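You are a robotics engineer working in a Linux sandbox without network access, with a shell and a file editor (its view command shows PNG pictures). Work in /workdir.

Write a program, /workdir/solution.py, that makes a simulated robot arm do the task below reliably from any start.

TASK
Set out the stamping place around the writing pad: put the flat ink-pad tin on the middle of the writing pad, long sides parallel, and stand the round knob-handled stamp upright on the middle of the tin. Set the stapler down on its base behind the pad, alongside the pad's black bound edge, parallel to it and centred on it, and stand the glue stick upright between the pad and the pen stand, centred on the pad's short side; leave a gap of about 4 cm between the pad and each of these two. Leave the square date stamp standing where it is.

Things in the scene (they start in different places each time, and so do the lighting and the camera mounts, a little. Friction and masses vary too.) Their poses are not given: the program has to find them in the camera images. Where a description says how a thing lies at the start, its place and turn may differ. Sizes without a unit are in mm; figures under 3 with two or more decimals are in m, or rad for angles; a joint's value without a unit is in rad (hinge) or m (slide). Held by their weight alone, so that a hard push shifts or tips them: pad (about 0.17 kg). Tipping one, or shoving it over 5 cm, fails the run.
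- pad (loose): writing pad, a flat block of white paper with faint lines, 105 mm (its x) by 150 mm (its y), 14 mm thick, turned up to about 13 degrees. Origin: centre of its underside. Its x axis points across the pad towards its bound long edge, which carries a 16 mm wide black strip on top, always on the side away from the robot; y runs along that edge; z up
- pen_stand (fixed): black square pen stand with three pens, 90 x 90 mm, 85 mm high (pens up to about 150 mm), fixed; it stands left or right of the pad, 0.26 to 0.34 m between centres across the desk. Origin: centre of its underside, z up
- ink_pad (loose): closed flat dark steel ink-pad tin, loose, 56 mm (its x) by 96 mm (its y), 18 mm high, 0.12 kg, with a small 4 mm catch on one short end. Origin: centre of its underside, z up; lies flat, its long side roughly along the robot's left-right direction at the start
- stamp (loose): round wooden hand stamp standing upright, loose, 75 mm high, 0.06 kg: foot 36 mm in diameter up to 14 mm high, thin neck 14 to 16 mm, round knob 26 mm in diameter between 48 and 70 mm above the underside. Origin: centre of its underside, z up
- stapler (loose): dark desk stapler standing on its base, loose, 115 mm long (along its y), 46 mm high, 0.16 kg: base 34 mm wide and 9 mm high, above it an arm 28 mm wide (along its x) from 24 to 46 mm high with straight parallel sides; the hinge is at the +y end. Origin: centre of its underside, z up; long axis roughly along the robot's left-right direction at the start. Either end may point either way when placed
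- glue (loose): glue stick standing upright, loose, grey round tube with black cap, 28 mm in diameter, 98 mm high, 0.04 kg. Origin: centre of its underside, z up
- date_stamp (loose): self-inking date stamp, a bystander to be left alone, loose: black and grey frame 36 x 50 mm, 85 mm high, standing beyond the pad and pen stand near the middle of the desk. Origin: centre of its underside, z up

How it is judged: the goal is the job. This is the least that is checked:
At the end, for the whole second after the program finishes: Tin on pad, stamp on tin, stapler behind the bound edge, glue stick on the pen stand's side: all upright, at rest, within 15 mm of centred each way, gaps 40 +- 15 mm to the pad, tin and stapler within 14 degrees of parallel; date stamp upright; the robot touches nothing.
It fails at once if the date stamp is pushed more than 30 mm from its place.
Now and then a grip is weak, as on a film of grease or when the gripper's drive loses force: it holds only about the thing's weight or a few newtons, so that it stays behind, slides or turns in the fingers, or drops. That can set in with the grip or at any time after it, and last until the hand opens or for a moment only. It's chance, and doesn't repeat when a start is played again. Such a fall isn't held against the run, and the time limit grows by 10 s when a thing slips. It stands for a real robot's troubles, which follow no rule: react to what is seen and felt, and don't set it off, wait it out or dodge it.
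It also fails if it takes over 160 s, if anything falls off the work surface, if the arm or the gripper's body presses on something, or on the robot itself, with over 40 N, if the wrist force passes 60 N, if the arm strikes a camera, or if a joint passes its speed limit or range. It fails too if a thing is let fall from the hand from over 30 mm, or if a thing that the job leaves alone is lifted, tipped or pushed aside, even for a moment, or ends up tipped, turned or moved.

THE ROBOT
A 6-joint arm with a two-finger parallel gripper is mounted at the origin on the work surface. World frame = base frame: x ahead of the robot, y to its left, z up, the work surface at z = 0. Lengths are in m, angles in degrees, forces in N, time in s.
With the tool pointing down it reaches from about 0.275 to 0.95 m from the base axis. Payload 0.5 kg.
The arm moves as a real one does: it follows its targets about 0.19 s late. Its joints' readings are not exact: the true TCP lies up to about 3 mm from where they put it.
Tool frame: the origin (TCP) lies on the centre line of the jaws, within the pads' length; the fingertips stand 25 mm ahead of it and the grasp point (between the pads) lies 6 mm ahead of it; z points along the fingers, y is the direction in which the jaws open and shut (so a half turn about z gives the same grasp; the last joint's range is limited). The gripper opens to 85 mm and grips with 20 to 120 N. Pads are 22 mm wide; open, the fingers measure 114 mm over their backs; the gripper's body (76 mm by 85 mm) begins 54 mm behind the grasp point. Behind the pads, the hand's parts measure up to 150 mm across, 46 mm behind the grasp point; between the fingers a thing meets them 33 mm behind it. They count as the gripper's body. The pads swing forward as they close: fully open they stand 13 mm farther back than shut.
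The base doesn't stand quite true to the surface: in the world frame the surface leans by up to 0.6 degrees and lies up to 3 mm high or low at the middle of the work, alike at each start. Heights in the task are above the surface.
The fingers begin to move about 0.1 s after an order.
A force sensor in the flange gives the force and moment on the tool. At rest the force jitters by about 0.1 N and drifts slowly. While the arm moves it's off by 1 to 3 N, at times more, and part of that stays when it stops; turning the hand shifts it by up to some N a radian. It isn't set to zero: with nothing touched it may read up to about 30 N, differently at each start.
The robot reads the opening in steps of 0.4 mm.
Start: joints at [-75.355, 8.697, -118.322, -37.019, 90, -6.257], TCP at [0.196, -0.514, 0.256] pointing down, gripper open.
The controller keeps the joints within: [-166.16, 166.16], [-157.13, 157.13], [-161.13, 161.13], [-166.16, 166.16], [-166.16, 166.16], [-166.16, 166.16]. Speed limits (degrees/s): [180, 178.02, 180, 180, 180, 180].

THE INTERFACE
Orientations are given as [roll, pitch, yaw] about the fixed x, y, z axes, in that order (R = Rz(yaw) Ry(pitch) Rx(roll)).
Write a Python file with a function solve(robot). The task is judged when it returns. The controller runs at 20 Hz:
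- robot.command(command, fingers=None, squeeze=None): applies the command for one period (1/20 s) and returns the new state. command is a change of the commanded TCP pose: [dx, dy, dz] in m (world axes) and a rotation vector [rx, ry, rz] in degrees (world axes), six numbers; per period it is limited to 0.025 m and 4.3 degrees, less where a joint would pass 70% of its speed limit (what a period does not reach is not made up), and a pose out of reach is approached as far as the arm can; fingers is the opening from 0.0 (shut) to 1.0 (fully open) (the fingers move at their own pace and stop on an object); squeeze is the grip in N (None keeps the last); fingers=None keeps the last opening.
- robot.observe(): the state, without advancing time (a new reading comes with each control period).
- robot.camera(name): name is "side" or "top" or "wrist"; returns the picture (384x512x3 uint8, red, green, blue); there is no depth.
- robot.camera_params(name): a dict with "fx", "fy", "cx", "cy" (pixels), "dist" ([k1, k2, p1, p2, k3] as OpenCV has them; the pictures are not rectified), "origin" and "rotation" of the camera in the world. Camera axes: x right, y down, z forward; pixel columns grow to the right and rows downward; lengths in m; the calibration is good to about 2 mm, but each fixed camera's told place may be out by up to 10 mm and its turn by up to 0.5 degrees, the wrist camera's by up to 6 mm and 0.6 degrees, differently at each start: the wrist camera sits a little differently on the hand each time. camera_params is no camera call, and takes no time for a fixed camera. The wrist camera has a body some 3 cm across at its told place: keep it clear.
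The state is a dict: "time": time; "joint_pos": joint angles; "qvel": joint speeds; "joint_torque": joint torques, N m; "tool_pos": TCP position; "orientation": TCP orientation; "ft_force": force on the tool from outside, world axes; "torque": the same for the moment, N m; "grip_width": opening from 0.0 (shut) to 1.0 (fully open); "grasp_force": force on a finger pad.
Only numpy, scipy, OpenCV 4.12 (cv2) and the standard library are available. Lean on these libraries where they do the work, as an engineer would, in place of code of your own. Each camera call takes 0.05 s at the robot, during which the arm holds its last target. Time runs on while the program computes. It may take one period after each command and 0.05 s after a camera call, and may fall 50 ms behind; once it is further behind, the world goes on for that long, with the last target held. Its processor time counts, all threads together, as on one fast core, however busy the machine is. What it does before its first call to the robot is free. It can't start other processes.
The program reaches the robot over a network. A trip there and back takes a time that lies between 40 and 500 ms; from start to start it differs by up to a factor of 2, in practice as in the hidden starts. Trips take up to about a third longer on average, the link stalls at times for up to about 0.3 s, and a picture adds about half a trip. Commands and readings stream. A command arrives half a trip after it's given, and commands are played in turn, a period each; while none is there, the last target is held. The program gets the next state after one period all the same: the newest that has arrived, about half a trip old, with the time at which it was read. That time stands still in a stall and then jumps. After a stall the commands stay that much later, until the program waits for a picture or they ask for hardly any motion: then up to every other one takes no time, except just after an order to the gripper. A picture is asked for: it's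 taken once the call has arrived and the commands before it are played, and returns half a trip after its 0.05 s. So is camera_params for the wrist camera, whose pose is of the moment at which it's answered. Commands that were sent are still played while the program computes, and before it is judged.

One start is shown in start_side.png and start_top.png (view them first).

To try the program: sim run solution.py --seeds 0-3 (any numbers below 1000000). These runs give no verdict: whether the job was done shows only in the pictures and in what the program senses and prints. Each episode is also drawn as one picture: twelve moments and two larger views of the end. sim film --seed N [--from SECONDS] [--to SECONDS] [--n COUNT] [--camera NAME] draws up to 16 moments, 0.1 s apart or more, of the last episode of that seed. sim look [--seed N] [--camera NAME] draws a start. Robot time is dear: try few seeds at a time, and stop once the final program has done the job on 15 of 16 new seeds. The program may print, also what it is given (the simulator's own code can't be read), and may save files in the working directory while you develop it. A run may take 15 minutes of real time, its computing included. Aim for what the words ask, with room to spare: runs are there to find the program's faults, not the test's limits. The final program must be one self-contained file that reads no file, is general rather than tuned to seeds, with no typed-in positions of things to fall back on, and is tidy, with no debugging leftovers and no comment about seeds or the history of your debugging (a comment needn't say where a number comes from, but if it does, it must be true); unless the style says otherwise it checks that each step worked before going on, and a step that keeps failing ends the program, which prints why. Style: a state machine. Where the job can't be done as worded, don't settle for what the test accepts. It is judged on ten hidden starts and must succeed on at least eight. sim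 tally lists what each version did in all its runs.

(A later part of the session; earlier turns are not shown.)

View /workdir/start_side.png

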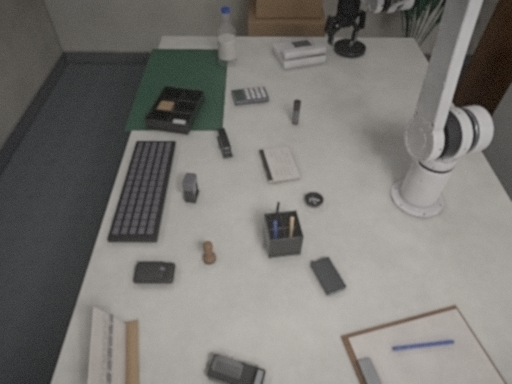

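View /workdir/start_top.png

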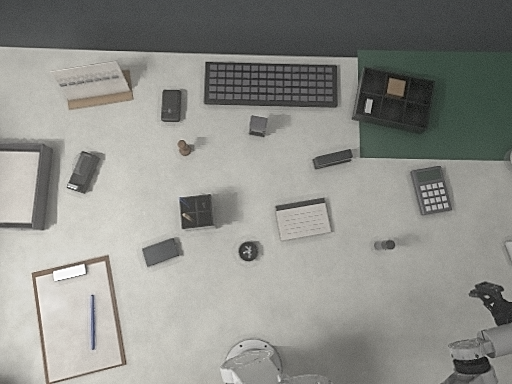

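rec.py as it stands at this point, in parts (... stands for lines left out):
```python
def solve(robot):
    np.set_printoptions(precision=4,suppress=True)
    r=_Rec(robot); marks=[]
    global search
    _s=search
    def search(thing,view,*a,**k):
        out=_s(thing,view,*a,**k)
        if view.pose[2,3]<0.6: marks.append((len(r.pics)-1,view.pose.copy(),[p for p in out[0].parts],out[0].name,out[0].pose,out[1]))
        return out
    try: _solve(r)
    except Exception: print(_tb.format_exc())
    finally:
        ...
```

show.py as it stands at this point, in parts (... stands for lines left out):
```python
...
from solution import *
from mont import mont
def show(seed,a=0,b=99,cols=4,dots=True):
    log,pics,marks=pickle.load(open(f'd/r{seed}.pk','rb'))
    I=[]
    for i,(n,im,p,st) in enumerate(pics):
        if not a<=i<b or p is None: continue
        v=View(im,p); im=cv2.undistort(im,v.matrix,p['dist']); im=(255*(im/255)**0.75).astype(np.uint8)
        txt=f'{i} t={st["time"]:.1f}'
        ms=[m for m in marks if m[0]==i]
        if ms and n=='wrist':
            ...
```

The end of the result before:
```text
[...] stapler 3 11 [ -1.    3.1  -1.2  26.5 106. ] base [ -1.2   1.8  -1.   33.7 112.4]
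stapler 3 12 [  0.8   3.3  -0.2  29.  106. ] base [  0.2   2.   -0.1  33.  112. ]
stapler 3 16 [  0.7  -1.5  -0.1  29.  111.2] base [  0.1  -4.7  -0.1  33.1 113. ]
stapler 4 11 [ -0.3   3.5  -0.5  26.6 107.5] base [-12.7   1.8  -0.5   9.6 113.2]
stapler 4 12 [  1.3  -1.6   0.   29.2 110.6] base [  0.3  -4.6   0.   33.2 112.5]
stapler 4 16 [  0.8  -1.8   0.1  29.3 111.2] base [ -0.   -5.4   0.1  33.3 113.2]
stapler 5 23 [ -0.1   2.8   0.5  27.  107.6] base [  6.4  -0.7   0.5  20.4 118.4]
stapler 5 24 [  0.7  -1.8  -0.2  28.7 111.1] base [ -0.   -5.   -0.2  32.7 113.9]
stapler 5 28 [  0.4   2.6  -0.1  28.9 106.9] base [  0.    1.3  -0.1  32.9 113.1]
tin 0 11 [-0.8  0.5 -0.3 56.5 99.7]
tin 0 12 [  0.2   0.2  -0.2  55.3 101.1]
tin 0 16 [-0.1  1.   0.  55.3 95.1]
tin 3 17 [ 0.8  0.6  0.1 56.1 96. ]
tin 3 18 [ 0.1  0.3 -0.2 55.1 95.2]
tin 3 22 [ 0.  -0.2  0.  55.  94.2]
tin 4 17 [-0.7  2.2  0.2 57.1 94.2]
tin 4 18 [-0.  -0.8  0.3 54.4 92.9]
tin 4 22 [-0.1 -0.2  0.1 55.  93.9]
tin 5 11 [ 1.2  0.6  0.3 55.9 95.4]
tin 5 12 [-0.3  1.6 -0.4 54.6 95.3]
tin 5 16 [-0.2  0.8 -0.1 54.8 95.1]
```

```bash
cd /workdir; rm p1.py p2.py p3.py; sed -i 's/cat p1.py p2.py p3.py > solution.py; //' go.sh; cat > solution.py <<'E'
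"""Set out the stamping place around the writing pad.

Things are found by fitting their known shapes to edges in the pictures: roughly in the fixed
cameras, then closely in the wrist camera, whose mount is calibrated on the pad. Heights are
found by touch. A state machine (class Job) moves the things one by one, looks at each again
after setting it down, and fetches back whatever slips from the fingers.

Lengths are in m and angles in degrees, except that shapes are written in mm.
"""
from collections import Counter, deque
from dataclasses import dataclass, replace
from functools import lru_cache

import cv2
import numpy as np
from scipy import ndimage
from scipy.optimize import least_squares
from scipy.spatial.transform import Rotation

cv2.setNumThreads(1)


class Failure(Exception):
    """The job cannot go on; the message says why."""


# ---------------------------------------------------------------------------------------------
# Geometry and shapes
# ---------------------------------------------------------------------------------------------


def turn(axes, degrees):
    return Rotation.from_euler(axes, degrees, degrees=True).as_matrix()


def pose(position=(0, 0, 0), rotation=np.eye(3)):
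    matrix = np.eye(4)
    matrix[:3, :3], matrix[:3, 3] = rotation, position
    return matrix


def transform(matrix, points):
    return np.asarray(points) @ matrix[:3, :3].T + matrix[:3, 3]


def wrap(degrees, period=360):
    return (degrees + period / 2) % period - period / 2


def grid(*axes):
    return np.stack(np.meshgrid(*axes, indexing="ij"), -1).reshape(-1, len(axes))


def span(half, step):
    return np.linspace(-half, half, 2 * round(half / step) + 1)


def box(x, y, z):
    """Corners of a box given by its three ranges in mm; a single z makes it a flat face."""
    return grid(x, y, z) / 1000


def lathe(*rings):
    """Points on a round body given by (radius, height) rings in mm."""
    angles = np.linspace(0, 2 * np.pi, 24, endpoint=False)
    return np.vstack([np.c_[r * np.cos(angles), r * np.sin(angles), np.full_like(angles, z)]
                      for r, z in rings]) / 1000


# A shape is a list of convex parts, each with its tone.
PAPER, GREY, DARK = 0, 1, 2
SHAPES = {
    "pad": [(box((-52.5, 52.5), (-75, 75), (14,)), PAPER),
            (box((36.5, 52.5), (-75, 75), (14,)), DARK)],
    "pen_stand": [(box((-45, 45), (-45, 45), (0, 85)), DARK)],
    "date_stamp": [(box((-18, 18), (-25, 25), (0, 85)), DARK)],
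    "tin": [(box((-28, 28), (-48, 48), (0, 18)), DARK)],
    "stapler": [(box((-17, 17), (-57, 57), (0, 9)), DARK),
                (box((-14, 14), (-54.5, 54.5), (24, 46)), DARK)],
    "stamp": [(lathe((18, 0), (18, 14)), DARK),
              (lathe((8, 14), (7, 48)), DARK),
              (lathe((8, 44), (13, 50), (13, 70), (9, 75)), DARK)],
    "glue": [(lathe((14, 0), (14, 72)), GREY),
             (lathe((14, 72), (14, 98)), DARK)],
}
# Seen steeply from close by, glossy sides mirror the desk and only the top face is dark.
CLOSE_SHAPES = {
    "tin": [(box((-28, 28), (-48, 48), (18,)), DARK)],
    "glue": [(lathe((14, 0), (14, 98)), GREY), (lathe((14, 98)), DARK)],
}
ROUND = ("stamp", "glue")
PAD_HEIGHT, TIN_HEIGHT, PEN_HEIGHT = 0.014, 0.018, 0.15


def corners(name):
    return np.vstack([part for part, _ in SHAPES[name]])


def toppled(name, angle):
    """The pose of a round thing on its side, centred on the origin, its top towards +x."""
    rotation = turn("y", angle)
    points = corners(name) @ rotation.T
    return pose([-(points[:, 0].min() + points[:, 0].max()) / 2, 0, -points[:, 2].min()], rotation)


LYING = {"glue": toppled("glue", 90), "stamp": toppled("stamp", 95)}


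@dataclass(frozen=True)
class Thing:
    """A thing resting at (x, y) on a level of height z, turned by yaw."""
    name: str
    x: float
    y: float
    z: float = 0.0
    yaw: float = 0.0
    lying: bool = False

    @property
    def xy(self):
        return np.array([self.x, self.y])

    @property
    def frame(self):
        return pose([self.x, self.y, self.z], turn("z", self.yaw))

    @property
    def pose(self):
        return self.frame @ LYING[self.name] if self.lying else self.frame

    @property
    def parts(self):
        return [transform(self.pose, part) for part, _ in SHAPES[self.name]]

    @property
    def has_yaw(self):
        return self.lying or self.name not in ROUND

    def moved(self, dx=0.0, dy=0.0, dz=0.0, dyaw=0.0):
        return replace(self, x=self.x + dx, y=self.y + dy, z=self.z + dz, yaw=self.yaw + dyaw)

    def distance(self, places):
        """How far (x, y) places are from the desk area that the thing covers."""
        points = transform(np.linalg.inv(self.frame), np.vstack(self.parts))[:, :2]
        local = (places - self.xy) @ self.frame[:2, :2]
        if not self.has_yaw:
            return np.maximum(np.linalg.norm(local, axis=-1) - points.max(), 0)
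        outside = np.maximum(np.maximum(points.min(0) - local, local - points.max(0)), 0)
        return np.linalg.norm(outside, axis=-1)

    def gap(self, other):
        """The gap between two angular things."""
        return min(a.distance(np.vstack(b.parts)[:, :2]).min()
                   for a, b in ((self, other), (other, self)))


# ---------------------------------------------------------------------------------------------
# Fitting shapes to pictures
# ---------------------------------------------------------------------------------------------


def sample(image, pixels):
    """Bilinear values of an image at an array of (column, row) positions."""
    rows = np.ascontiguousarray(pixels, np.float32).reshape(-1, pixels.shape[-2], 2)
    values = cv2.remap(image, rows, None, cv2.INTER_LINEAR, borderMode=cv2.BORDER_REPLICATE)
    return values.reshape(pixels.shape[:-1])


class View:
    """A rectified picture and its camera.

    `light` is about 1 on the desk and on the green mat and low on dark or wooden things;
    `wood` is high on wood; `valid` is 0 where the picture shows nothing of use.
    """

    def __init__(self, picture, params, close=False):
        self.close = close
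        self.matrix = np.array([[params["fx"], 0, params["cx"]],
                                [0, params["fy"], params["cy"]], [0, 0, 1]])
        self.pose = pose(params["origin"], turn("xyz", params["rotation"]))
        rgb = cv2.undistort(picture, self.matrix, np.asarray(params["dist"])).astype(np.float32)
        some = rgb[::4, ::4].reshape(-1, 3)
        neutral = some[np.ptp(some, axis=1) <= 0.2 * some.mean(1)]
        rgb /= np.maximum(np.percentile(neutral, 80, axis=0), 20).astype(np.float32)
        grey = rgb @ np.full(3, 1 / 3, np.float32)
        green = cv2.GaussianBlur(rgb[..., 1] - rgb[..., 0], (0, 0), 0.8)
        green = np.sign(green) * np.maximum(np.abs(green) - 0.02, 0)
        self.light = cv2.GaussianBlur(np.clip(grey + 3 * green, 0.05, 1.2), (0, 0), 0.6)
        self.wood = np.clip(-green / (grey + 0.1) / (0.25 if close else 0.15), 0, 1)
        self.valid = np.zeros_like(grey)
        self.valid[6:-6, 6:-6] = 1

    def image(self, name):
        """The image in which the named thing stands out as dark."""
        return 1 - 0.8 * self.wood if name == "stamp" and self.close else self.light

    def project(self, points, mount=np.eye(4)):
        camera = self.pose @ mount
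        rays = (points - camera[:3, 3]) @ (camera[:3, :3] @ self.matrix.T)
        return rays[..., :2] / np.maximum(rays[..., 2:], 0.01)

    def cover(self, parts, margin=0):
        """Mask of the pixels that convex parts cover, with a margin in pixels."""
        mask = np.zeros(self.light.shape, np.uint8)
        for part in parts:
            hull = cv2.convexHull(np.rint(self.project(part)).astype(np.int32))
            cv2.fillConvexPoly(mask, hull, 1)
        return cv2.dilate(mask, np.ones((2 * margin + 1,) * 2, np.uint8)) > 0


def outline(thing, view, count):
    """A thing's outline, with that of a darker part against a lighter one.

    Returns about `count` points in the thing's own frame, their outward normals in the
    picture, and their tones.
    """
    shapes = {**SHAPES, **CLOSE_SHAPES} if view.close and not thing.lying else SHAPES
    where = thing.pose
    hulls = []
    for part, tone in shapes[thing.name]:
        pixels = view.project(transform(where, part))
        order = cv2.convexHull(pixels.astype(np.float32), returnPoints=False).ravel()
        sides = np.roll(pixels[order], -1, 0) - pixels[order]
        lengths = np.linalg.norm(sides, axis=1) + 1e-9
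        normals = np.c_[sides[:, 1], -sides[:, 0]] / lengths[:, None]
        hulls.append((part[order], pixels[order], lengths, normals, tone))
    step = sum(lengths.sum() for _, _, lengths, _, _ in hulls) / count
    found = []
    for vertices, _, lengths, normals, tone in hulls:
        ends = np.cumsum(lengths)
        along = np.arange(step / 2, ends[-1], step)
        side = np.searchsorted(ends, along)
        left = ((ends[side] - along) / lengths[side])[:, None]
        points = left * vertices[side] + (1 - left) * np.roll(vertices, -1, 0)[side]
        beside = view.project(transform(where, points)) + normals[side]
        shown = np.ones(len(points), bool)
        for other, pixels, _, outward, other_tone in hulls:
            if other is not vertices and other_tone >= tone:
                shown &= np.einsum("pvk,vk->pv", beside[:, None] - pixels, outward).max(1) > 1.1
        found.append((points[shown], normals[side][shown], np.full(shown.sum(), tone)))
    return tuple(map(np.concatenate, zip(*found)))


def match(thing, view, reach, swing):
    """The best fit of a thing within `reach` m and `swing` degrees, from coarse to fine.

    Returns the fit's support (1 if the whole outline lies on edges, 0 if none) and the fit.
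    """
    image = view.image(thing.name)
    pixel = np.linalg.norm(view.pose[:3, 3] - thing.frame[:3, 3]) / view.matrix[0, 0]
    step = max(reach / 7, pixel)
    while True:
        points, normals, tones = outline(thing, view, 70)
        origin = thing.frame[:3, 3]
        arms = transform(thing.pose, points) - origin
        yaw_step = np.degrees(step / np.linalg.norm(arms[:, :2], axis=1).max())
        yaws = span(swing, yaw_step) if thing.has_yaw else np.zeros(1)
        shifts = grid(span(reach, step), span(reach, step), [0.0])
        turned = np.stack([arms @ turn("z", yaw).T for yaw in yaws])
        pixels = view.project(turned[:, None] + (origin + shifts)[:, None])
        across = max(1.3, step / pixel) * normals
        inner, outer = sample(image, pixels - across), sample(image, pixels + across)
        contrast = (outer - inner) / np.maximum(outer, 0.4)
        contrast = np.where(tones == PAPER, np.abs(contrast), contrast)
        hits = np.tanh(contrast / np.array([0.12, 0.2, 0.35])[tones])
        worth = np.array([0.5, 0.4, 1.0])[tones]
        weights = sample(view.valid, pixels) * worth
        support = (hits * weights).sum(-1) / np.maximum(weights.sum(-1), 0.7 * worth.sum())
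        i, j = np.unravel_index(support.argmax(), support.shape)
        thing = thing.moved(*shifts[j], yaws[i])
        if step <= 0.7 * pixel:
            return support[i, j], thing
        reach, swing, step = step, yaw_step, step / 2


def nearest_edges(thing, view, reach=3):
    """Outline points, their normals, and the pixels of the edges found beside them."""
    points, normals, tones = outline(thing, view, 120)
    pixels = view.project(transform(thing.pose, points))
    offsets = span(reach, 0.25)
    profile = sample(view.image(thing.name), pixels[:, None] + offsets[:, None] * normals[:, None])
    slope = 4 * ndimage.gaussian_filter1d(profile, 2, order=1)
    slope = np.where(tones[:, None] == PAPER, np.abs(slope), slope)
    best = (slope * np.exp(-0.5 * (offsets / reach) ** 2)).argmax(1)
    keep = (slope[np.arange(len(best)), best] > 0.025) & (sample(view.valid, pixels) > 0.99)
    return points[keep], normals[keep], (pixels + offsets[best, None] * normals)[keep]


def calibrate(pad, sightings, height_spread):
    """Fit the pad's pose and the wrist camera's mount together to (view, match) pairs.

    Returns the pad, the correction of the camera's pose, and the median error in pixels.
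    """
    spread = np.array([0.02, 0.02, height_spread, 10] + [0.004] * 3 + [0.4] * 3)
    edges = [(view, *nearest_edges(seen, view)) for view, seen in sightings]

    def unpack(scaled):
        values = scaled * spread
        return pad.moved(*values[:4]), pose(values[4:7], turn("xyz", values[7:]))

    def residuals(scaled):
        moved, mount = unpack(scaled)
        errors = [((view.project(transform(moved.pose, points), mount) - pixels) * normals).sum(1)
                  for view, points, normals, pixels in edges]
        return np.concatenate(errors + [scaled])

    result = least_squares(residuals, np.zeros(len(spread)), loss="soft_l1", f_scale=0.7)
    return *unpack(result.x), np.median(np.abs(result.fun))


# ---------------------------------------------------------------------------------------------
# Searching the desk with the fixed cameras
# ---------------------------------------------------------------------------------------------

CELL = 0.003
MAP_ORIGIN = np.array([0.12, -0.66])
MAP_SIZE = (240, 440)
PLACES = (MAP_ORIGIN + CELL * grid(*map(range, MAP_SIZE))).reshape(*MAP_SIZE, 2)
NEAREST, FARTHEST = 0.28, 0.85
REACHABLE = np.digitize(np.linalg.norm(PLACES, axis=2), (NEAREST, FARTHEST)) == 1


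def plan_view(view, image, height):
    """An image laid on the desk map at the given height."""
    to_world = np.array([[0, CELL, MAP_ORIGIN[0]], [CELL, 0, MAP_ORIGIN[1]],
                         [0, 0, height], [0, 0, 1]])
    warp = view.matrix @ np.linalg.inv(view.pose)[:3] @ to_world
    return cv2.warpPerspective(image, warp, MAP_SIZE[::-1], borderMode=cv2.BORDER_REPLICATE,
                               flags=cv2.INTER_LINEAR | cv2.WARP_INVERSE_MAP)


def darkness(view):
    """0 on the desk and 1 on dark things, whatever the local lighting."""
    small = cv2.resize(view.light, None, fx=0.125, fy=0.125, interpolation=cv2.INTER_AREA)
    level = ndimage.percentile_filter(small, 70, size=11)
    level = cv2.resize(np.maximum(level, 0.6), view.light.shape[::-1])
    return np.clip((0.85 - view.light / level) / 0.3, 0, 1)


def blobs(name, lying, view, image, allowed, swing):
    """The places where `image` looks most like the thing's dark parts, as (score, thing)."""
    model = Thing(name, 0, 0, lying=lying)
    parts = [part for part, (_, tone) in zip(model.parts, SHAPES[name]) if tone == DARK or lying]
    plan = plan_view(view, image, max(part[:, 2].mean() for part in parts))
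    size = int(np.linalg.norm(np.vstack(parts)[:, :2], axis=1).max() / CELL) + 5
    yaws = span(swing, 10) if model.has_yaw else [0.0]
    scores = []
    for yaw in yaws:
        blob = np.zeros((2 * size + 1,) * 2, np.uint8)
        for part in parts:
            cells = (part @ turn("z", yaw).T)[:, 1::-1] / CELL + size
            cv2.fillConvexPoly(blob, cv2.convexHull(np.rint(cells).astype(np.int32)), 1)
        ring = cv2.dilate(blob, np.ones((7, 7), np.uint8)) - blob
        scores.append(cv2.filter2D(plan, -1, np.float32(blob / blob.sum() - ring / ring.sum())))
    best, best_yaw = np.max(scores, 0) * allowed, np.argmax(scores, 0)
    peaks = np.argwhere((best == ndimage.maximum_filter(best, 11)) & (best > 0.1))
    peaks = sorted(map(tuple, peaks), key=lambda cell: -best[cell])[:20]
    return [(best[cell], Thing(name, *PLACES[cell], 0.0, yaws[best_yaw[cell]], lying))
            for cell in peaks]


def detect(name, top, side, dark, allowed, swing, postures=(False,)):
    """Candidates for a thing, the best first. `dark` shows what is not yet accounted for."""
    image = top.wood * (dark > 0) if name == "stamp" else dark
    ranked = []
    for lying in postures:
        rough = []
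        for likeness, thing in blobs(name, lying, top, image, allowed, swing):
            support, thing = match(thing, top, 0.009, 5)
            crowding = image[top.cover(thing.parts, 7) & ~top.cover(thing.parts, 2)].mean()
            rough.append((likeness + 2 * support - 2 * crowding, thing))
        for score, thing in sorted(rough, key=lambda entry: -entry[0])[:4]:
            ranked.append((score + match(thing, side, 0.02, 0)[0], thing))
    return [thing for _, thing in sorted(ranked, key=lambda entry: -entry[0])]


def find_all(top, side):
    """Candidates for every thing at the start, and the darkness left over: the clutter."""
    found = {}
    dark = darkness(top)
    for name, swing in (("pad", 20), ("stamp", 0), ("pen_stand", 40), ("stapler", 50),
                        ("tin", 50), ("date_stamp", 90), ("glue", 0)):
        allowed = REACHABLE
        if name == "pen_stand":
            offset = np.abs(PLACES - found["pad"][0].xy)
            allowed = (np.abs(offset[..., 1] - 0.30) < 0.07) & (offset[..., 0] < 0.15)
        elif name == "date_stamp":
            allowed = (PLACES[..., 0] > found["pad"][0].x) & (np.abs(PLACES[..., 1]) < 0.15)
        found[name] = detect(name, top, side, dark, allowed, swing)
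        if not found[name]:
            raise Failure(f"no {name} is seen on the desk")
        dark[top.cover(found[name][0].parts, 2)] = 0
    return found, dark


# ---------------------------------------------------------------------------------------------
# The hand and the room it needs. A hand pose is (x, y, z, yaw, pitch) of the grasp point.
# ---------------------------------------------------------------------------------------------

FULL_OPENING = 0.085
GRASP_AHEAD = 0.006
CLUTTER_HEIGHT = 0.045
AMPLE_ROOM = 0.04


def hand_frame(hand):
    return pose(hand[:3], turn("xyz", [180, hand[4], hand[3]]))


def hand_pose(frame):
    _, pitch, yaw = Rotation.from_matrix(frame[:3, :3]).as_euler("xyz", degrees=True)
    return np.r_[frame[:3, 3], yaw, pitch]


def raised(hand, height):
    return np.r_[hand[:2], height, hand[3:]]


def awkwardness(hand):
    """A cost for hand poses that bring the last joint or the arm's reach near their limits."""
    flange = transform(hand_frame(hand), [0, 0, -0.25])
    twist = abs(hand[3] - np.degrees(np.arctan2(flange[1], flange[0]))) + abs(hand[4]) / 2
    radius = np.linalg.norm(flange[:2])
    cramped = max(0.38 - radius, radius - 0.8, 0) * abs(hand[4]) * 10
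    return cramped + 0.05 * max(twist - 120, 0) + 1000 * (twist > 145)


def tip_depth(opening, pitch=0.0):
    """How far the fingertips reach below the grasp point; they swing back as they open."""
    ahead = 0.019 - 0.013 * (opening / FULL_OPENING) ** 2.6
    return ahead * np.cos(np.radians(pitch)) + 0.011 * abs(np.sin(np.radians(pitch)))


def finger_parts(opening):
    """Convex parts of the two fingers in the hand's frame."""
    inner, tip = 500 * opening, 1000 * tip_depth(opening)
    outer = 63 + 12 * opening / FULL_OPENING
    pad = box((-11, 11), (inner, inner + 14.5), (tip - 38, tip))
    link = np.vstack([box((-14, 14), (inner, inner + 17), (tip - 38,)),
                      box((-20, 20), (10, outer), (-46,))])
    knuckle = box((-20, 20), (10, outer), (-70, -46))
    return [part * [1, side, 1] for part in (pad, link, knuckle) for side in (1, -1)]


def fill(part, step):
    """Points throughout a part whose two ends along z are rectangles."""
    counts = (np.ptp(part, axis=0) / step).astype(int) + 2
    unit = grid(*(np.linspace(0, 1, count) for count in counts[:2]), [0.0])
    ends = (part[np.isclose(part[:, 2], z)] for z in (part[:, 2].min(), part[:, 2].max()))
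    low, high = (end.min(0) + unit * np.ptp(end, axis=0) for end in ends)
    return np.linspace(low, high, counts[2]).reshape(-1, 3)


@lru_cache
def hand_points(opening):
    body = box((-38, 38), (-43, 43), (-220, -54))
    camera = box((55, 95), (-15, 25), (-145, -105))
    return np.vstack([fill(body, 0.02), fill(camera, 0.02)]
                     + [fill(part, 0.01) for part in finger_parts(opening)])


@lru_cache(maxsize=32)
def column(thing):
    """A thing as an obstacle: the map of the distance from it, and its height."""
    if thing.name == "pen_stand":
        return np.maximum(thing.distance(PLACES) - 0.008, 0), PEN_HEIGHT
    return thing.distance(PLACES), np.vstack(thing.parts)[:, 2].max()


def map_cells(points):
    cells = np.rint((points[..., :2] - MAP_ORIGIN) / CELL).astype(int)
    return tuple(np.moveaxis(np.clip(cells, 0, np.array(MAP_SIZE) - 1), -1, 0))


class Room:
    """The obstacles on the desk, each taken as a column."""

    def __init__(self, things, clutter_distance):
        self.columns = [(clutter_distance, CLUTTER_HEIGHT)] + [column(thing) for thing in things]

    def gaps(self, points, level):
        """The least distance of the points from each obstacle that rises above a level."""
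        cells = map_cells(points)
        return np.array([np.hypot(distance[cells], np.maximum(points[:, 2] - height, 0)).min()
                         for distance, height in self.columns if height > level + 0.005])

    def tightness(self, points, level):
        """A cost that grows as the points come near obstacles."""
        gaps = self.gaps(points, level)
        near = 30 * np.maximum(1 - gaps / AMPLE_ROOM, 0) ** 2
        return near.sum() + 200 * (gaps[1:] < 0.003).sum()

    def route(self, start, end, tiers):
        """A low, short way between two hand poses, over or around what is in between.

        `tiers` describe hand and load as discs: (radius, depth below the grasp point).
        """
        needed = np.full(MAP_SIZE, max(depth for _, depth in tiers))
        for distance, height in self.columns:
            for radius, depth in tiers:
                needed = np.where(distance < radius, np.maximum(needed, height + depth), needed)
        middle = (start[:2] + end[:2]) / 2
        bends = np.vstack([middle, PLACES[::10, ::10][REACHABLE[::10, ::10]]]) - middle
        share = np.linspace(0, 1, 80)[:, None]
        ways = start[:2] + share * (end - start)[:2] + 4 * share * (1 - share) * bends[:, None]
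        steps = np.linalg.norm(np.gradient(ways, axis=1), axis=2) + 1e-6
        heights = needed[map_cells(ways)]
        extra = heights - needed.min()
        radii = np.linalg.norm(ways, axis=2)
        beyond = np.maximum(np.maximum(NEAREST + 0.03 - radii, radii - FARTHEST), 0)
        best = ((steps * (1 + 40 * extra)).sum(1) + 4 * extra.max(1) + 20 * beyond.sum(1)).argmin()
        along = np.cumsum(steps[best])
        ramp = (heights[best] - 0.7 * np.abs(along[:, None] - along)).max(1)
        return np.c_[ways[best], ramp, start[3:] + share * (end - start)[3:]]


# ---------------------------------------------------------------------------------------------
# Moving the arm
# ---------------------------------------------------------------------------------------------

PERIOD = 0.05
SQUEEZE = 30
CRUISE_HEIGHT = 0.195


class Arm:
    """Streams smooth motions and keeps track of the commanded hand pose."""

    def __init__(self, robot):
        self.robot = robot
        self.state = robot.observe()
        self.fresh = True
        self.target = hand_pose(self.frame)
        self.mount = np.eye(4)

    @property
    def frame(self):
        """The hand's frame as the joints read it."""
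        tool = pose(self.state["tool_pos"], turn("xyz", self.state["orientation"]))
        return tool @ pose([0, 0, GRASP_AHEAD])

    @property
    def error(self):
        error = hand_pose(self.frame) - self.target
        return np.r_[error[:3], wrap(error[3:])]

    @property
    def opening(self):
        return self.state["grip_width"] * FULL_OPENING

    def step(self, hand=None, opening=None):
        """One control period towards a hand pose."""
        hand = self.target if hand is None else np.array(hand, float)
        old, new = (hand_frame(h) @ pose([0, 0, -GRASP_AHEAD]) for h in (self.target, hand))
        spin = Rotation.from_matrix(new[:3, :3] @ old[:3, :3].T).as_rotvec(degrees=True)
        before = self.state["time"]
        self.state = self.robot.command(
            np.r_[new[:3, 3] - old[:3, 3], spin], squeeze=SQUEEZE,
            fingers=None if opening is None else opening / FULL_OPENING)
        self.fresh = self.state["time"] > before
        self.target = hand

    def settle(self):
        """Wait until the arm has come to rest."""
        for count in range(60):
            self.step()
            arrived = np.linalg.norm(self.error[:3]) < 0.0015 or count > 20
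            if self.fresh and arrived and np.abs(self.state["qvel"]).max() < 1.0:
                return

    def stream(self, way, speed, guarded=False, halt=None):
        """Send a smooth motion through hand poses; returns False if it was cut short.

        It is cut short when `halt()` says so or, if `guarded`, when the hand bumps into
        something; it then draws back to where it was just before.
        """
        way = np.vstack([self.target, way])
        legs = np.diff(way, axis=0)
        durations = np.maximum.reduce([np.linalg.norm(legs[:, :3], axis=1) / speed,
                                       np.abs(legs[:, 3]) / 70, np.abs(legs[:, 4]) / 35])
        times = np.r_[0, np.cumsum(durations + 1e-6)]
        ticks = np.arange(-4, times[-1] / PERIOD + 5) * PERIOD
        path = np.column_stack([np.interp(ticks, times, values) for values in way.T])
        recent = deque(maxlen=8)
        for hand in ndimage.uniform_filter1d(path, 7, axis=0, mode="nearest")[1:]:
            self.step(hand)
            recent.append((self.state["ft_force"], self.target + self.error))
            if guarded and np.linalg.norm(recent[-1][0] - recent[0][0]) > 10:
                while np.abs(self.target - recent[0][1]).max() > 1e-6:
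                    limit = np.array([0.012, 0.012, 0.012, 3, 2])
                    self.step(self.target + np.clip(recent[0][1] - self.target, -limit, limit))
                return False
            if halt and halt():
                return False
        return True

    def move(self, way, speed=0.32, guarded=False, halt=None):
        """As `stream`, then come to rest and make up for what the controller left out."""
        completed = self.stream(way, speed, guarded, halt)
        for retries in range(3):
            self.settle()
            error, wanted = self.error, self.target
            if np.linalg.norm(error[:3]) < 0.004 and np.abs(error[3:]).max() < 1.5:
                return completed
            if retries < 2:
                self.target = wanted + error
                completed = completed and self.stream([wanted], 0.05, guarded=True)
        raise Failure("the arm does not reach its target")

    def travel(self, hand):
        """Go to a hand pose at or above cruising height, rising first if need be."""
        if self.target[2] < CRUISE_HEIGHT - 0.002:
            self.stream([raised(self.target, CRUISE_HEIGHT)], 0.25)
        share = np.linspace(0, 1, 20)[:, None]
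        way = self.target + share * (hand - self.target)
        radii = np.linalg.norm(way[:-1, :2], axis=1, keepdims=True)
        way[:-1, :2] *= np.maximum((NEAREST + 0.02) / radii, 1)
        self.move(way)

    def fingers(self, opening):
        """Open or close the fingers and wait until they stand still."""
        widths = []
        for _ in range(60):
            self.step(opening=opening)
            if self.fresh:
                widths.append(self.opening)
            if abs(self.opening - opening) < 0.002:
                return
            if len(widths) > 6 and np.ptp(widths[-4:]) < 0.0005:
                if abs(widths[-1] - widths[0]) > 0.002 or len(widths) > 20:
                    return

    def touch_down(self, lowest, speed):
        """Lower the hand until it feels something; returns that height, or None."""
        forces = []
        while len(forces) < 4:
            self.step()
            if self.fresh:
                forces.append(self.state["ft_force"][2])
        periods_left = 10
        while periods_left:
            height = max(self.target[2] - speed * PERIOD * self.fresh, lowest)
            periods_left -= height == lowest
            self.step(raised(self.target, height))
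            if self.state["ft_force"][2] - np.mean(forces) > 3:
                touched = self.frame[2, 3]
                for _ in range(6):
                    self.step(raised(self.target, touched))
                return touched
        return None

    def look(self):
        """A picture from the wrist camera, with the fingers masked out."""
        view = View(self.robot.camera("wrist"), self.robot.camera_params("wrist"), close=True)
        view.pose = view.pose @ self.mount
        fingers = [transform(self.frame, part) for part in finger_parts(self.opening)]
        view.valid[view.cover(fingers, 10)] = 0
        return view


# ---------------------------------------------------------------------------------------------
# Choosing grips
# ---------------------------------------------------------------------------------------------


@dataclass(frozen=True)
class Grip:
    height: float   # of the grasp point above the upright thing's underside
    width: float    # of the thing between the pads
    opening: float  # of the fingers on the way in and out
    radius: float   # of a disc that holds the thing as it is carried


TIP_GAP = 0.004     # between fingertips and desk in a grip that reaches down to it
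GRIPS = {"tin": Grip(tip_depth(0.056) + TIP_GAP, 0.056, 0.080, 0.056),
         "stapler": Grip(0.040, 0.028, 0.056, 0.060),
         "stamp": Grip(0.060, 0.026, 0.056, 0.018),
         "glue": Grip(0.078, 0.028, 0.056, 0.014)}


@dataclass(frozen=True, eq=False)
class Plan:
    cost: float
    pick: np.ndarray
    place: np.ndarray


def picks(thing):
    """Hand poses that take hold of a thing, as (cost, pose).

    A toppled thing is taken with the hand leaning 45 degrees towards its top, so that a
    quarter turn about the jaws' axis stands it up.
    """
    grip = GRIPS[thing.name]
    if thing.lying:
        spot = transform(thing.pose, [0, 0, grip.height])[:2]
        height = thing.z + tip_depth(grip.width, 45) + TIP_GAP
        return [(0, np.r_[spot, height, wrap(thing.yaw + half), pitch])
                for half, pitch in ((0, 45), (180, -45))]
    if not thing.has_yaw:
        return [(0, np.r_[thing.xy, thing.z + grip.height, yaw, 0]) for yaw in span(165, 15)]
    return [(600 * abs(off), np.r_[transform(thing.frame, [0, off, grip.height]),
                                   wrap(thing.yaw + quarter), 0])
            for off in (0, -0.02, 0.02) for quarter in (90, -90)]


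def plan_transfer(thing, goal, room, hand_now):
    """The roomiest and handiest pair of hand poses that takes a thing to its goal."""
    points = hand_points(GRIPS[thing.name].opening)
    known = {}

    def cost_of(hand, level):
        key = tuple(hand.round(4))
        if key not in known:
            known[key] = (awkwardness(hand)
                          + room.tightness(transform(hand_frame(hand), points), level))
        return known[key]

    spins = (0, 180) if goal.has_yaw else np.arange(0, 360, 15) - goal.yaw
    carries = [goal.moved(dyaw=spin).pose @ np.linalg.inv(thing.pose) for spin in spins]
    occupied = 1000 * (room.gaps(np.vstack(goal.parts), goal.z)[1:] < 0.002).sum()
    plans = []
    for cost, pick in picks(thing):
        cost += occupied + cost_of(pick, thing.z) + abs(pick[3] - hand_now[3]) / 70
        cost += np.linalg.norm(pick[:2] - hand_now[:2]) / 0.3
        for carry in carries:
            place = hand_pose(carry @ hand_frame(pick))
            plans.append(Plan(cost + cost_of(place, goal.z) + abs(place[3] - pick[3]) / 35,
                              pick, place))
    return min(plans, key=lambda plan: plan.cost)


# ---------------------------------------------------------------------------------------------
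# The job
# ---------------------------------------------------------------------------------------------

GAP = 0.04              # asked for between the pad and the stapler or the glue stick
BYSTANDER_GAP = 0.010   # wanted between the stapler and the date stamp
CARRY_GAP = 0.03        # between a carried thing and whatever is under it
SEEN = 0.45             # the least support of a fit that is believed
MOST_TRIES = 5


class Job:
    """The state machine. Each state is a method that returns the next state.

    survey -> measure_pad -> check_bystander -> choose -> locate -> grasp -> lift -> carry
    -> set_down -> release -> locate -> choose ... -> inspect. `locate` judges where a thing
    is, after a slip as well; if it is not there, `search` looks over the whole desk.
    """

    def __init__(self, robot):
        self.robot = robot
        self.arm = Arm(robot)
        self.park = self.arm.target
        self.things = {}            # where each thing is believed to be
        self.candidates = {}        # where else it may be
        self.placed = set()
        self.tries = Counter()
        self.top_shift = np.zeros(2)
        self.clutter_pixels = self.clutter_distance = None
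        self.name = "pad"           # the thing being dealt with
        self.plan = self.gripped_view = None

    def run(self):
        state = self.survey
        while state:
            self.say(state.__name__)
            state = state()

    def say(self, text):
        print(f"{self.arm.state['time']:6.1f} s  {self.name}: {text}")

    def count_try(self, what):
        self.tries[self.name, what] += 1
        if self.tries[self.name, what] > MOST_TRIES:
            raise Failure(f"{self.name}: '{what}' did not succeed in {MOST_TRIES} tries")

    # What is known and wanted

    def goal(self, name):
        pad = self.things["pad"]
        if name == "stamp":
            return Thing(name, *self.things["tin"].xy, pad.z + PAD_HEIGHT + TIN_HEIGHT)
        side = np.sign(self.things["pen_stand"].y - pad.y)
        offset = {"tin": (0, 0, PAD_HEIGHT), "stapler": (0.0525 + GAP + 0.017, 0, 0),
                  "glue": (0, side * (0.075 + GAP + 0.014), 0)}[name]
        goal = Thing(name, *transform(pad.frame, offset), pad.yaw)
        bystander = self.things["date_stamp"]
        if name == "stapler" and goal.gap(bystander) < BYSTANDER_GAP:
            nudged = [goal.moved(*shift) for shift in grid(span(0.005, 0.001), span(0.005, 0.001))]
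            return min(nudged, key=lambda spot: np.linalg.norm(spot.xy - goal.xy)
                       + 3 * max(BYSTANDER_GAP - spot.gap(bystander), 0))
        return goal

    def in_place(self, thing, slack):
        goal = self.goal(thing.name)
        off = transform(np.linalg.inv(goal.frame), thing.frame[:3, 3])
        skew = abs(wrap(thing.yaw - goal.yaw, 180)) if goal.has_yaw else 0
        return not thing.lying and np.abs(off).max() < slack and skew < 5

    def resting(self, thing):
        """The thing at the height of what is under its middle: desk, pad or tin."""
        level = self.things["pad"].z
        for name, height in (("pad", PAD_HEIGHT), ("tin", TIN_HEIGHT)):
            if name != thing.name and self.things[name].distance(thing.xy) == 0:
                level += height
        return replace(thing, z=level)

    def room(self, name):
        others = [thing for thing in self.things.values() if thing.name != name]
        return Room(others, self.clutter_distance)

    def plan_for(self, name):
        return plan_transfer(self.things[name], self.goal(name), self.room(name), self.arm.target)

    def fixed_views(self):
        top, side = (View(self.robot.camera(name), self.robot.camera_params(name))
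                     for name in ("top", "side"))
        top.pose[:2, 3] += self.top_shift
        return top, side

    def holding(self):
        return abs(self.arm.opening - GRIPS[self.name].width) < 0.006

    def grip_is_weak(self):
        return self.arm.state["grasp_force"] < 0.65 * SQUEEZE

    # States

    def survey(self):
        """Find everything roughly while the arm is still out of the way."""
        top, side = self.fixed_views()
        self.candidates, dark = find_all(top, side)
        self.things = {name: found[0] for name, found in self.candidates.items()}
        self.clutter_pixels = ndimage.binary_dilation(dark > 0.7, iterations=2)
        clutter = ndimage.binary_opening(plan_view(top, dark, 0.02) > 0.9, iterations=2)
        self.clutter_distance = ndimage.distance_transform_edt(~clutter) * CELL
        return self.measure_pad

    def measure_pad(self):
        """See the pad from three sides and touch it; this calibrates the cameras too."""
        self.count_try("measure")
        arm, rough = self.arm, self.things["pad"]
        pad, sightings = rough, []
        for yaw, height in ((-75, 0.24), (0, CRUISE_HEIGHT), (75, CRUISE_HEIGHT)):
            arm.travel(np.r_[pad.xy, height, yaw, 0])
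            view = arm.look()
            support, pad = match(pad, view, 0.03, 6)
            if support < SEEN:
                return self.survey_again
            sightings.append((view, pad))
        pad, _, error = calibrate(pad, sightings, 0.004)
        if error > 1:
            return self.survey_again
        contact = pad.z + PAD_HEIGHT + tip_depth(0)
        arm.step(opening=0)
        arm.move([np.r_[pad.xy, contact + 0.011, arm.target[3:]]])
        touched = arm.touch_down(contact - 0.012, 0.008)
        arm.stream([raised(arm.target, CRUISE_HEIGHT)], 0.32)
        if touched is None:
            return self.survey_again
        pad, arm.mount, _ = calibrate(pad.moved(dz=touched - contact), sightings, 0.0002)
        self.top_shift = shift = pad.xy - rough.xy
        self.clutter_distance = ndimage.shift(self.clutter_distance, shift / CELL, order=0,
                                              mode="nearest")
        self.candidates = {name: [thing.moved(*shift, pad.z) for thing in found]
                           for name, found in self.candidates.items()}
        self.things = {name: found[0] for name, found in self.candidates.items()} | {"pad": pad}
        return self.check_bystander

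    def survey_again(self):
        self.arm.step(opening=FULL_OPENING)
        self.arm.travel(self.park)
        return self.survey

    def check_bystander(self):
        """Measure the date stamp closely if the stapler is to stand near it."""
        self.name = "date_stamp"
        bystander = self.things[self.name]
        if self.goal("stapler").gap(bystander) < AMPLE_ROOM:
            self.count_try("locate")
            self.arm.step(opening=FULL_OPENING)
            self.arm.travel(np.r_[bystander.xy, CRUISE_HEIGHT, self.arm.target[3:]])
            support, seen = match(bystander, self.arm.look(), 0.015, 25)
            if support > SEEN:
                self.things[self.name] = seen
            else:
                self.say("no good close fit; keeping the top camera's")
        return self.choose

    def choose(self):
        """Take on the thing that has the most room to be moved."""
        ready = [name for name in GRIPS if name not in self.placed
                 and (name != "stamp" or "tin" in self.placed)]
        if not ready:
            return self.inspect
        plans = {name: self.plan_for(name) for name in ready}
        self.name = min(ready, key=lambda name: plans[name].cost)
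        self.arm.step(opening=GRIPS[self.name].opening)
        self.arm.travel(np.r_[self.things[self.name].xy, CRUISE_HEIGHT,
                              plans[self.name].pick[3], 0])
        return self.locate

    def locate(self):
        """Look at the thing from above and decide what it needs."""
        arm, name = self.arm, self.name
        spot = self.things[name].xy
        guesses = [self.things[name]] + [thing for thing in self.candidates[name]
                                         if np.linalg.norm(thing.xy - spot) < 0.06]
        guesses += [thing.moved(dyaw=180) for thing in guesses if thing.lying]
        above = np.r_[spot, CRUISE_HEIGHT, arm.target[3], 0]
        above[3] = min(span(90, 90) + above[3], key=lambda yaw: abs(yaw - above[3]) / 90
                       + awkwardness(np.r_[above[:3], yaw, 0]))
        if not np.allclose(above, arm.target, atol=0.005):
            arm.travel(above)
        view = arm.look()
        support, seen = max((match(self.resting(guess), view, 0.024, 24)
                             for guess in dict.fromkeys(guesses)), key=lambda fit: fit[0])
        if support < SEEN:
            self.say(f"not seen here (support {support:.2f})")
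            self.candidates[name] = [t for t in self.candidates[name] if t not in guesses]
            if not self.candidates[name]:
                return self.search
            self.things[name] = self.candidates[name][0]
            return self.locate
        self.things[name], self.candidates[name] = seen, []
        if np.linalg.norm(seen.xy - spot) > 0.02:
            self.count_try("centre the view")
            return self.locate
        off = 1000 * (seen.xy - self.goal(name).xy)
        self.say(f"{'lying' if seen.lying else 'upright'} {off[0]:.0f}, {off[1]:.0f} mm "
                 f"from its goal (support {support:.2f})")
        if self.in_place(seen, 0.006):
            self.placed.add(name)
            return self.choose
        return self.grasp

    def search(self):
        """Clear the fixed cameras' view and look for a lost thing, standing or toppled."""
        self.count_try("search")
        name = self.name
        self.arm.travel(self.park)
        top, side = self.fixed_views()
        dark = darkness(top) * ~self.clutter_pixels
        for thing in self.things.values():
            if thing.name == "pad":
                dark[top.cover(thing.parts[1:], 2)] = 0
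            elif thing.name != name and (name, thing.name) != ("stamp", "tin"):
                dark[top.cover(thing.parts, 2)] = 0
        postures = (False, True) if name in ROUND else (False,)
        self.candidates[name] = detect(name, top, side, dark, REACHABLE, 180, postures)
        if not self.candidates[name]:
            return self.search
        self.things[name] = self.candidates[name][0]
        return self.locate

    def grasp(self):
        """Go down around the thing and close the fingers on it."""
        self.count_try("grasp")
        arm, thing, grip = self.arm, self.things[self.name], GRIPS[self.name]
        if self.name == "tin" and thing.distance(self.things["stamp"].xy) == 0:
            raise Failure("the tin is out of place with the stamp on it")
        self.plan = self.plan_for(self.name)
        pick = self.plan.pick
        if not np.allclose(pick[3:], arm.target[3:], atol=10):
            arm.travel(raised(pick, CRUISE_HEIGHT))
        arm.stream([raised(pick, CRUISE_HEIGHT), raised(pick, pick[2] + 0.06)], 0.25)
        contact = thing.z + tip_depth(grip.opening, pick[4])
        reaches_desk = self.name == "tin" or thing.lying
        if not arm.move([raised(pick, contact + 0.008) if reaches_desk else pick], 0.06, True):
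            self.say("bumped into something on the way down")
            return self.release
        if reaches_desk:
            touched = arm.touch_down(contact - 0.008, 0.005)
            if touched is None:
                self.say("the desk is not felt")
                return self.release
            arm.move([raised(pick, pick[2] + touched - contact)], 0.06)
        arm.fingers(0)
        if not self.holding() or self.grip_is_weak():
            self.say(f"poor grip: {1000 * arm.opening:.0f} mm, {arm.state['grasp_force']:.0f} N")
            return self.release
        self.plan = replace(self.plan, pick=arm.target)
        self.gripped_view = arm.look()
        return self.lift

    def lift(self):
        """Raise the thing a little and see that it has come along."""
        arm, name, before = self.arm, self.name, self.gripped_view
        arm.move([raised(arm.target, arm.target[2] + 0.025)], 0.08)
        if not self.holding():
            self.say("stayed behind")
            return self.release
        shown = (before.cover(self.things[name].parts) & (before.valid > 0)
                 & (before.image(name) < 0.65))
        shown = ndimage.binary_erosion(shown, iterations=2)
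        gone = shown & (arm.look().image(name) - before.image(name) > 0.25)
        moved = gone.sum() / max(shown.sum(), 200)
        if moved > 0.1 or self.grip_is_weak():
            self.say(f"the grip does not hold ({moved:.0%} of it has moved in the picture, "
                     f"{arm.state['grasp_force']:.0f} N)")
            arm.touch_down(self.plan.pick[2], 0.015)
            return self.release
        return self.carry

    def carry(self):
        """Take the thing low over the desk to above its goal, minding the grip."""
        arm, thing, grip = self.arm, self.things[self.name], GRIPS[self.name]
        room, level = self.room(self.name), self.things["pad"].z
        if thing.lying:
            tiers = [(0.10, grip.height + 0.04), (0.19, 0.01)]
        else:
            reach = grip.radius + np.linalg.norm(self.plan.pick[:2] - thing.xy) + 0.02
            tiers = [(reach, grip.height + CARRY_GAP), (0.055, 0.035), (0.09, -0.03),
                     (0.11, -0.09)]
        way = room.route(self.plan.pick, self.plan.place, tiers)
        way[:, 2] = np.maximum(way[:, 2], arm.target[2] - np.linspace(0, 0.1, len(way)))
        in_hand = transform(np.linalg.inv(hand_frame(self.plan.pick)), np.vstack(thing.parts))
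        points = np.vstack([hand_points(grip.opening), in_hand])

        def stopover():
            return raised(arm.target, level + grip.height)

        def in_trouble():
            if not self.holding():
                return True
            return (self.grip_is_weak() and not thing.lying and
                    room.gaps(transform(hand_frame(stopover()), points), level).min() > 0.015)

        if (arm.stream(way[:1], 0.12, halt=in_trouble)
                and arm.move(way, 0.18, guarded=True, halt=in_trouble)):
            return self.set_down
        arm.settle()
        if in_trouble() and self.holding():
            self.say("the grip has weakened; setting it down on the way")
            self.plan = replace(self.plan, place=stopover())
            return self.set_down
        if not self.holding():
            return self.dropped
        self.count_try("carry")
        self.say("interrupted; going on higher")
        height = min(way[:, 2].max() + 0.04, 0.3)
        if arm.move([raised(arm.target, height), raised(self.plan.place, height)], 0.15, True):
            return self.set_down
        raise Failure(f"{self.name}: the way to its goal is blocked")

    def set_down(self):
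        """Lower the thing until it is felt to stand; it may hang lower than it was taken."""
        arm, place = self.arm, self.plan.place
        if self.holding():
            arm.move([raised(place, min(place[2] + 0.035, arm.target[2]))], 0.06, guarded=True,
                     halt=lambda: not self.holding())
        if not self.holding():
            return self.dropped
        touched = arm.touch_down(place[2] - 0.008, 0.012)
        if touched is not None and touched > place[2] + 0.05:
            raise Failure(f"{self.name}: something stands in its place")
        self.note_hand()
        return self.release

    def note_hand(self):
        """Take the thing to be upright under the hand, turned as the hand has been."""
        thing, pick = self.things[self.name], self.plan.pick
        where = hand_frame(self.arm.target) @ np.linalg.inv(hand_frame(pick)) @ thing.pose
        yaw = thing.yaw + self.arm.target[3] - pick[3]
        self.things[self.name] = Thing(self.name, *where[:2, 3], yaw=yaw)

    def release(self):
        """Open the fingers and rise clear."""
        self.arm.fingers(GRIPS[self.name].opening)
        self.arm.stream([raised(self.arm.target, self.arm.target[2] + 0.04)], 0.1)
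        self.arm.move([raised(self.arm.target, max(self.arm.target[2], CRUISE_HEIGHT))], 0.25)
        return self.locate

    def dropped(self):
        """The thing has left the fingers somewhere behind the hand."""
        self.arm.fingers(GRIPS[self.name].opening)
        return self.search

    def inspect(self):
        """A last look at the whole place; whatever has been disturbed is taken on again."""
        self.name = "pad"
        self.count_try("inspect")
        pad = self.things["pad"]
        self.arm.step(opening=FULL_OPENING)
        self.arm.travel(np.r_[transform(pad.frame, [0.03, 0, 0])[:2], 0.25, pad.yaw, 0])
        view = self.arm.look()
        support, seen = match(pad, view, 0.02, 8)
        if support > SEEN and np.linalg.norm(seen.xy - pad.xy) > 0.005:
            self.things["pad"] = seen
        for name in GRIPS:
            support, seen = match(self.things[name], view, 0.015, 10)
            if support < 0.8 * SEEN or not self.in_place(seen, 0.009):
                self.say(f"the {name} needs another look")
                self.placed.discard(name)
        if len(self.placed) < len(GRIPS):
            return self.choose
        self.say("everything is in place")
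        return None


def solve(robot):
    try:
        Job(robot).run()
    except Failure as failure:
        print(f"Stopped: {failure}")
E
python3 - <<'E'
s=open('rec.py').read()
a=s.index("    global search"); b=s.index("    try: _solve")
s=s[:a]+'''    global match
    _s=match
    def match(thing,view,*a,**k):
        out=_s(thing,view,*a,**k)
        if view.close: marks.append((len(r.pics)-1,view.pose.copy(),dict(out[1].__dict__),out[0]))
        return out
'''+s[b:]
open('rec.py','w').write(s)
E
cat > show.py <<'E'
import sys,pickle
from solution import *
from mont import mont
def draw(im,th,v,c=(255,0,0)):
    for q in v.project(transform(th.pose,outline(th,v,100)[0])): cv2.circle(im,tuple(np.int32(np.rint(q))),0,c,-1)
def show(seed,a=0,b=99,cols=4):
    log,pics,marks=pickle.load(open(f'd/r{seed}.pk','rb'))
    I=[]
    for i,(n,im,p,st) in enumerate(pics):
        if not a<=i<b or p is None: continue
        v=View(im,p,True); im=cv2.undistort(im,v.matrix,p['dist']); im=(255*(im/255)**0.75).astype(np.uint8)
        txt=f'{i} t={st["time"]:.1f}'
        last={}
        for m in marks:
            if m[0]==i and (m[2]['name'] not in last or m[3]>last[m[2]['name']][3]): last[m[2]['name']]=m
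        for k,m in last.items():
            v.pose=m[1]; draw(im,Thing(**m[2]),v); txt+=f' {k} {m[3]:.2f}'
        cv2.putText(im,txt,(4,14),0,0.45,(0,0,255),1); I.append(im)
    mont(I,cols)
if __name__=='__main__': show(*map(int,sys.argv[1:]))
E
cat > t.py <<'E'
from show import *
import time
I=[]
for i in range(16):
    d=pickle.load(open(f'd/s{i}.pk','rb'))
    T=View(*d['top']);S=View(*d['side'])
    f,dark=find_all(T,S)
    im=cv2.undistort(d['top'][0],T.matrix,d['top'][1]['dist'])
    im[dark>0.9,0]=120
    for (n,c),col in zip(f.items(),[(255,0,0),(0,255,0),(0,0,255),(255,255,0),(0,255,255),(255,0,255),(255,128,0)]): draw(im,c[0],T,col)
    I.append(im[70:310,30:490])
    j=Job.__new__(Job); j.things={n:c[0] for n,c in f.items()}
    cl=ndimage.binary_opening(plan_view(T, dark, 0.02) > 0.9, iterations=2); j.clutter_distance=ndimage.distance_transform_edt(~cl)*CELL
    out=[]
    for n in GRIPS:
        t=time.time()
        g=j.goal(n) if n!='stamp' else Thing('stamp',*j.things['pad'].xy,0.032)
        r=j.room(n);p=plan_transfer(j.things[n],g,r,np.array([.5,0,.2,75,0]))
        gp=lambda h,l:r.gaps(transform(hand_frame(h),hand_points(GRIPS[n].opening)),l)
        a,b=gp(p.pick,0),gp(p.place,g.z)
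        out.append(f'{n} {p.cost:.0f} y{p.pick[3]:.0f}/{p.place[3]:.0f} c{a[0]*1e3:.0f} {a[1:].min()*1e3:.0f}/{b.min()*1e3:.0f}')
    print(i,' | '.join(out),'date gap %.0f'%(1e3*j.goal('stapler').gap(j.things['date_stamp'])))
mont(I,4)
E
OMP_NUM_THREADS=1 python3 t.py
```

View /workdir/m.png

```text
0 tin 2 y90/77 c59 141/54 | stapler 1030 y92/77 c145 62/9 | stamp 1 y75/75 c62 113/76 | glue 14 y105/105 c93 14/55 date gap 0
1 tin 2 y92/100 c47 136/85 | stapler 32 y-50/-80 c81 116/8 | stamp 2 y105/105 c47 78/104 | glue 5 y0/0 c86 26/50 date gap 33
2 tin 17 y108/78 c27 21/28 | stapler 41 y58/78 c131 48/9 | stamp 2 y75/75 c32 53/51 | glue 1 y75/75 c61 52/50 date gap 163
3 tin 1 y92/93 c124 80/104 | stapler 12 y72/93 c53 73/17 | stamp 1 y75/75 c42 82/132 | glue 2 y45/45 c221 110/44 date gap 194
4 tin 3 y82/79 c61 29/76 | stapler 10 y75/79 c249 45/18 | stamp 1 y75/75 c94 57/130 | glue 1 y75/75 c121 72/64 date gap 81
5 tin 8 y112/85 c25 121/91 | stapler 22 y74/85 c92 15/18 | stamp 1 y75/75 c60 110/112 | glue 1 y75/75 c71 146/47 date gap 109
6 tin 1 y85/87 c89 71/126 | stapler 11 y97/87 c49 42/18 | stamp 1 y75/75 c241 58/156 | glue 1 y75/75 c86 117/58 date gap 95
7 tin 2 y65/83 c126 42/71 | stapler 11 y90/83 c91 65/18 | stamp 1 y75/75 c138 50/98 | glue 2 y75/75 c116 103/40 date gap 258
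8 tin 2 y58/98 c92 65/97 | stapler 29 y90/98 c9 86/18 | stamp 2 y75/75 c254 149/112 | glue 231 y75/75 c46 0/57 date gap 35
9 tin 2 y75/97 c66 173/73 | stapler 11 y89/97 c194 107/18 | stamp 1 y75/75 c87 42/130 | glue 4 y45/45 c34 32/34 date gap 80
10 tin 19 y87/81 c89 22/87 | stapler 43 y102/81 c63 34/8 | stamp 25 y30/30 c150 5/119 | glue 1 y75/75 c178 46/62 date gap 36
11 tin 4 y-65/-103 c165 63/91 | stapler 42 y119/77 c0 65/18 | stamp 3 y-45/-45 c64 40/87 | glue 1 y75/75 c39 150/50 date gap 29
12 tin 3 y75/82 c32 77/100 | stapler 48 y105/82 c12 17/17 | stamp 1 y75/75 c56 38/141 | glue 3 y45/45 c33 69/53 date gap 162
13 tin 2 y75/83 c61 158/64 | stapler 13 y61/83 c30 121/18 | stamp 1 y75/75 c172 59/73 | glue 1 y75/75 c172 51/35 date gap 154
14 tin 3 y82/99 c32 83/79 | stapler 13 y90/99 c52 222/17 | stamp 1 y75/75 c42 73/78 | glue 2 y75/75 c34 57/36 date gap 32
15 tin 4 y-75/-101 c98 38/97 | stapler 11 y70/79 c54 126/18 | stamp 2 y90/90 c125 32/111 | glue 1 y45/45 c141 88/40 date gap 127
```

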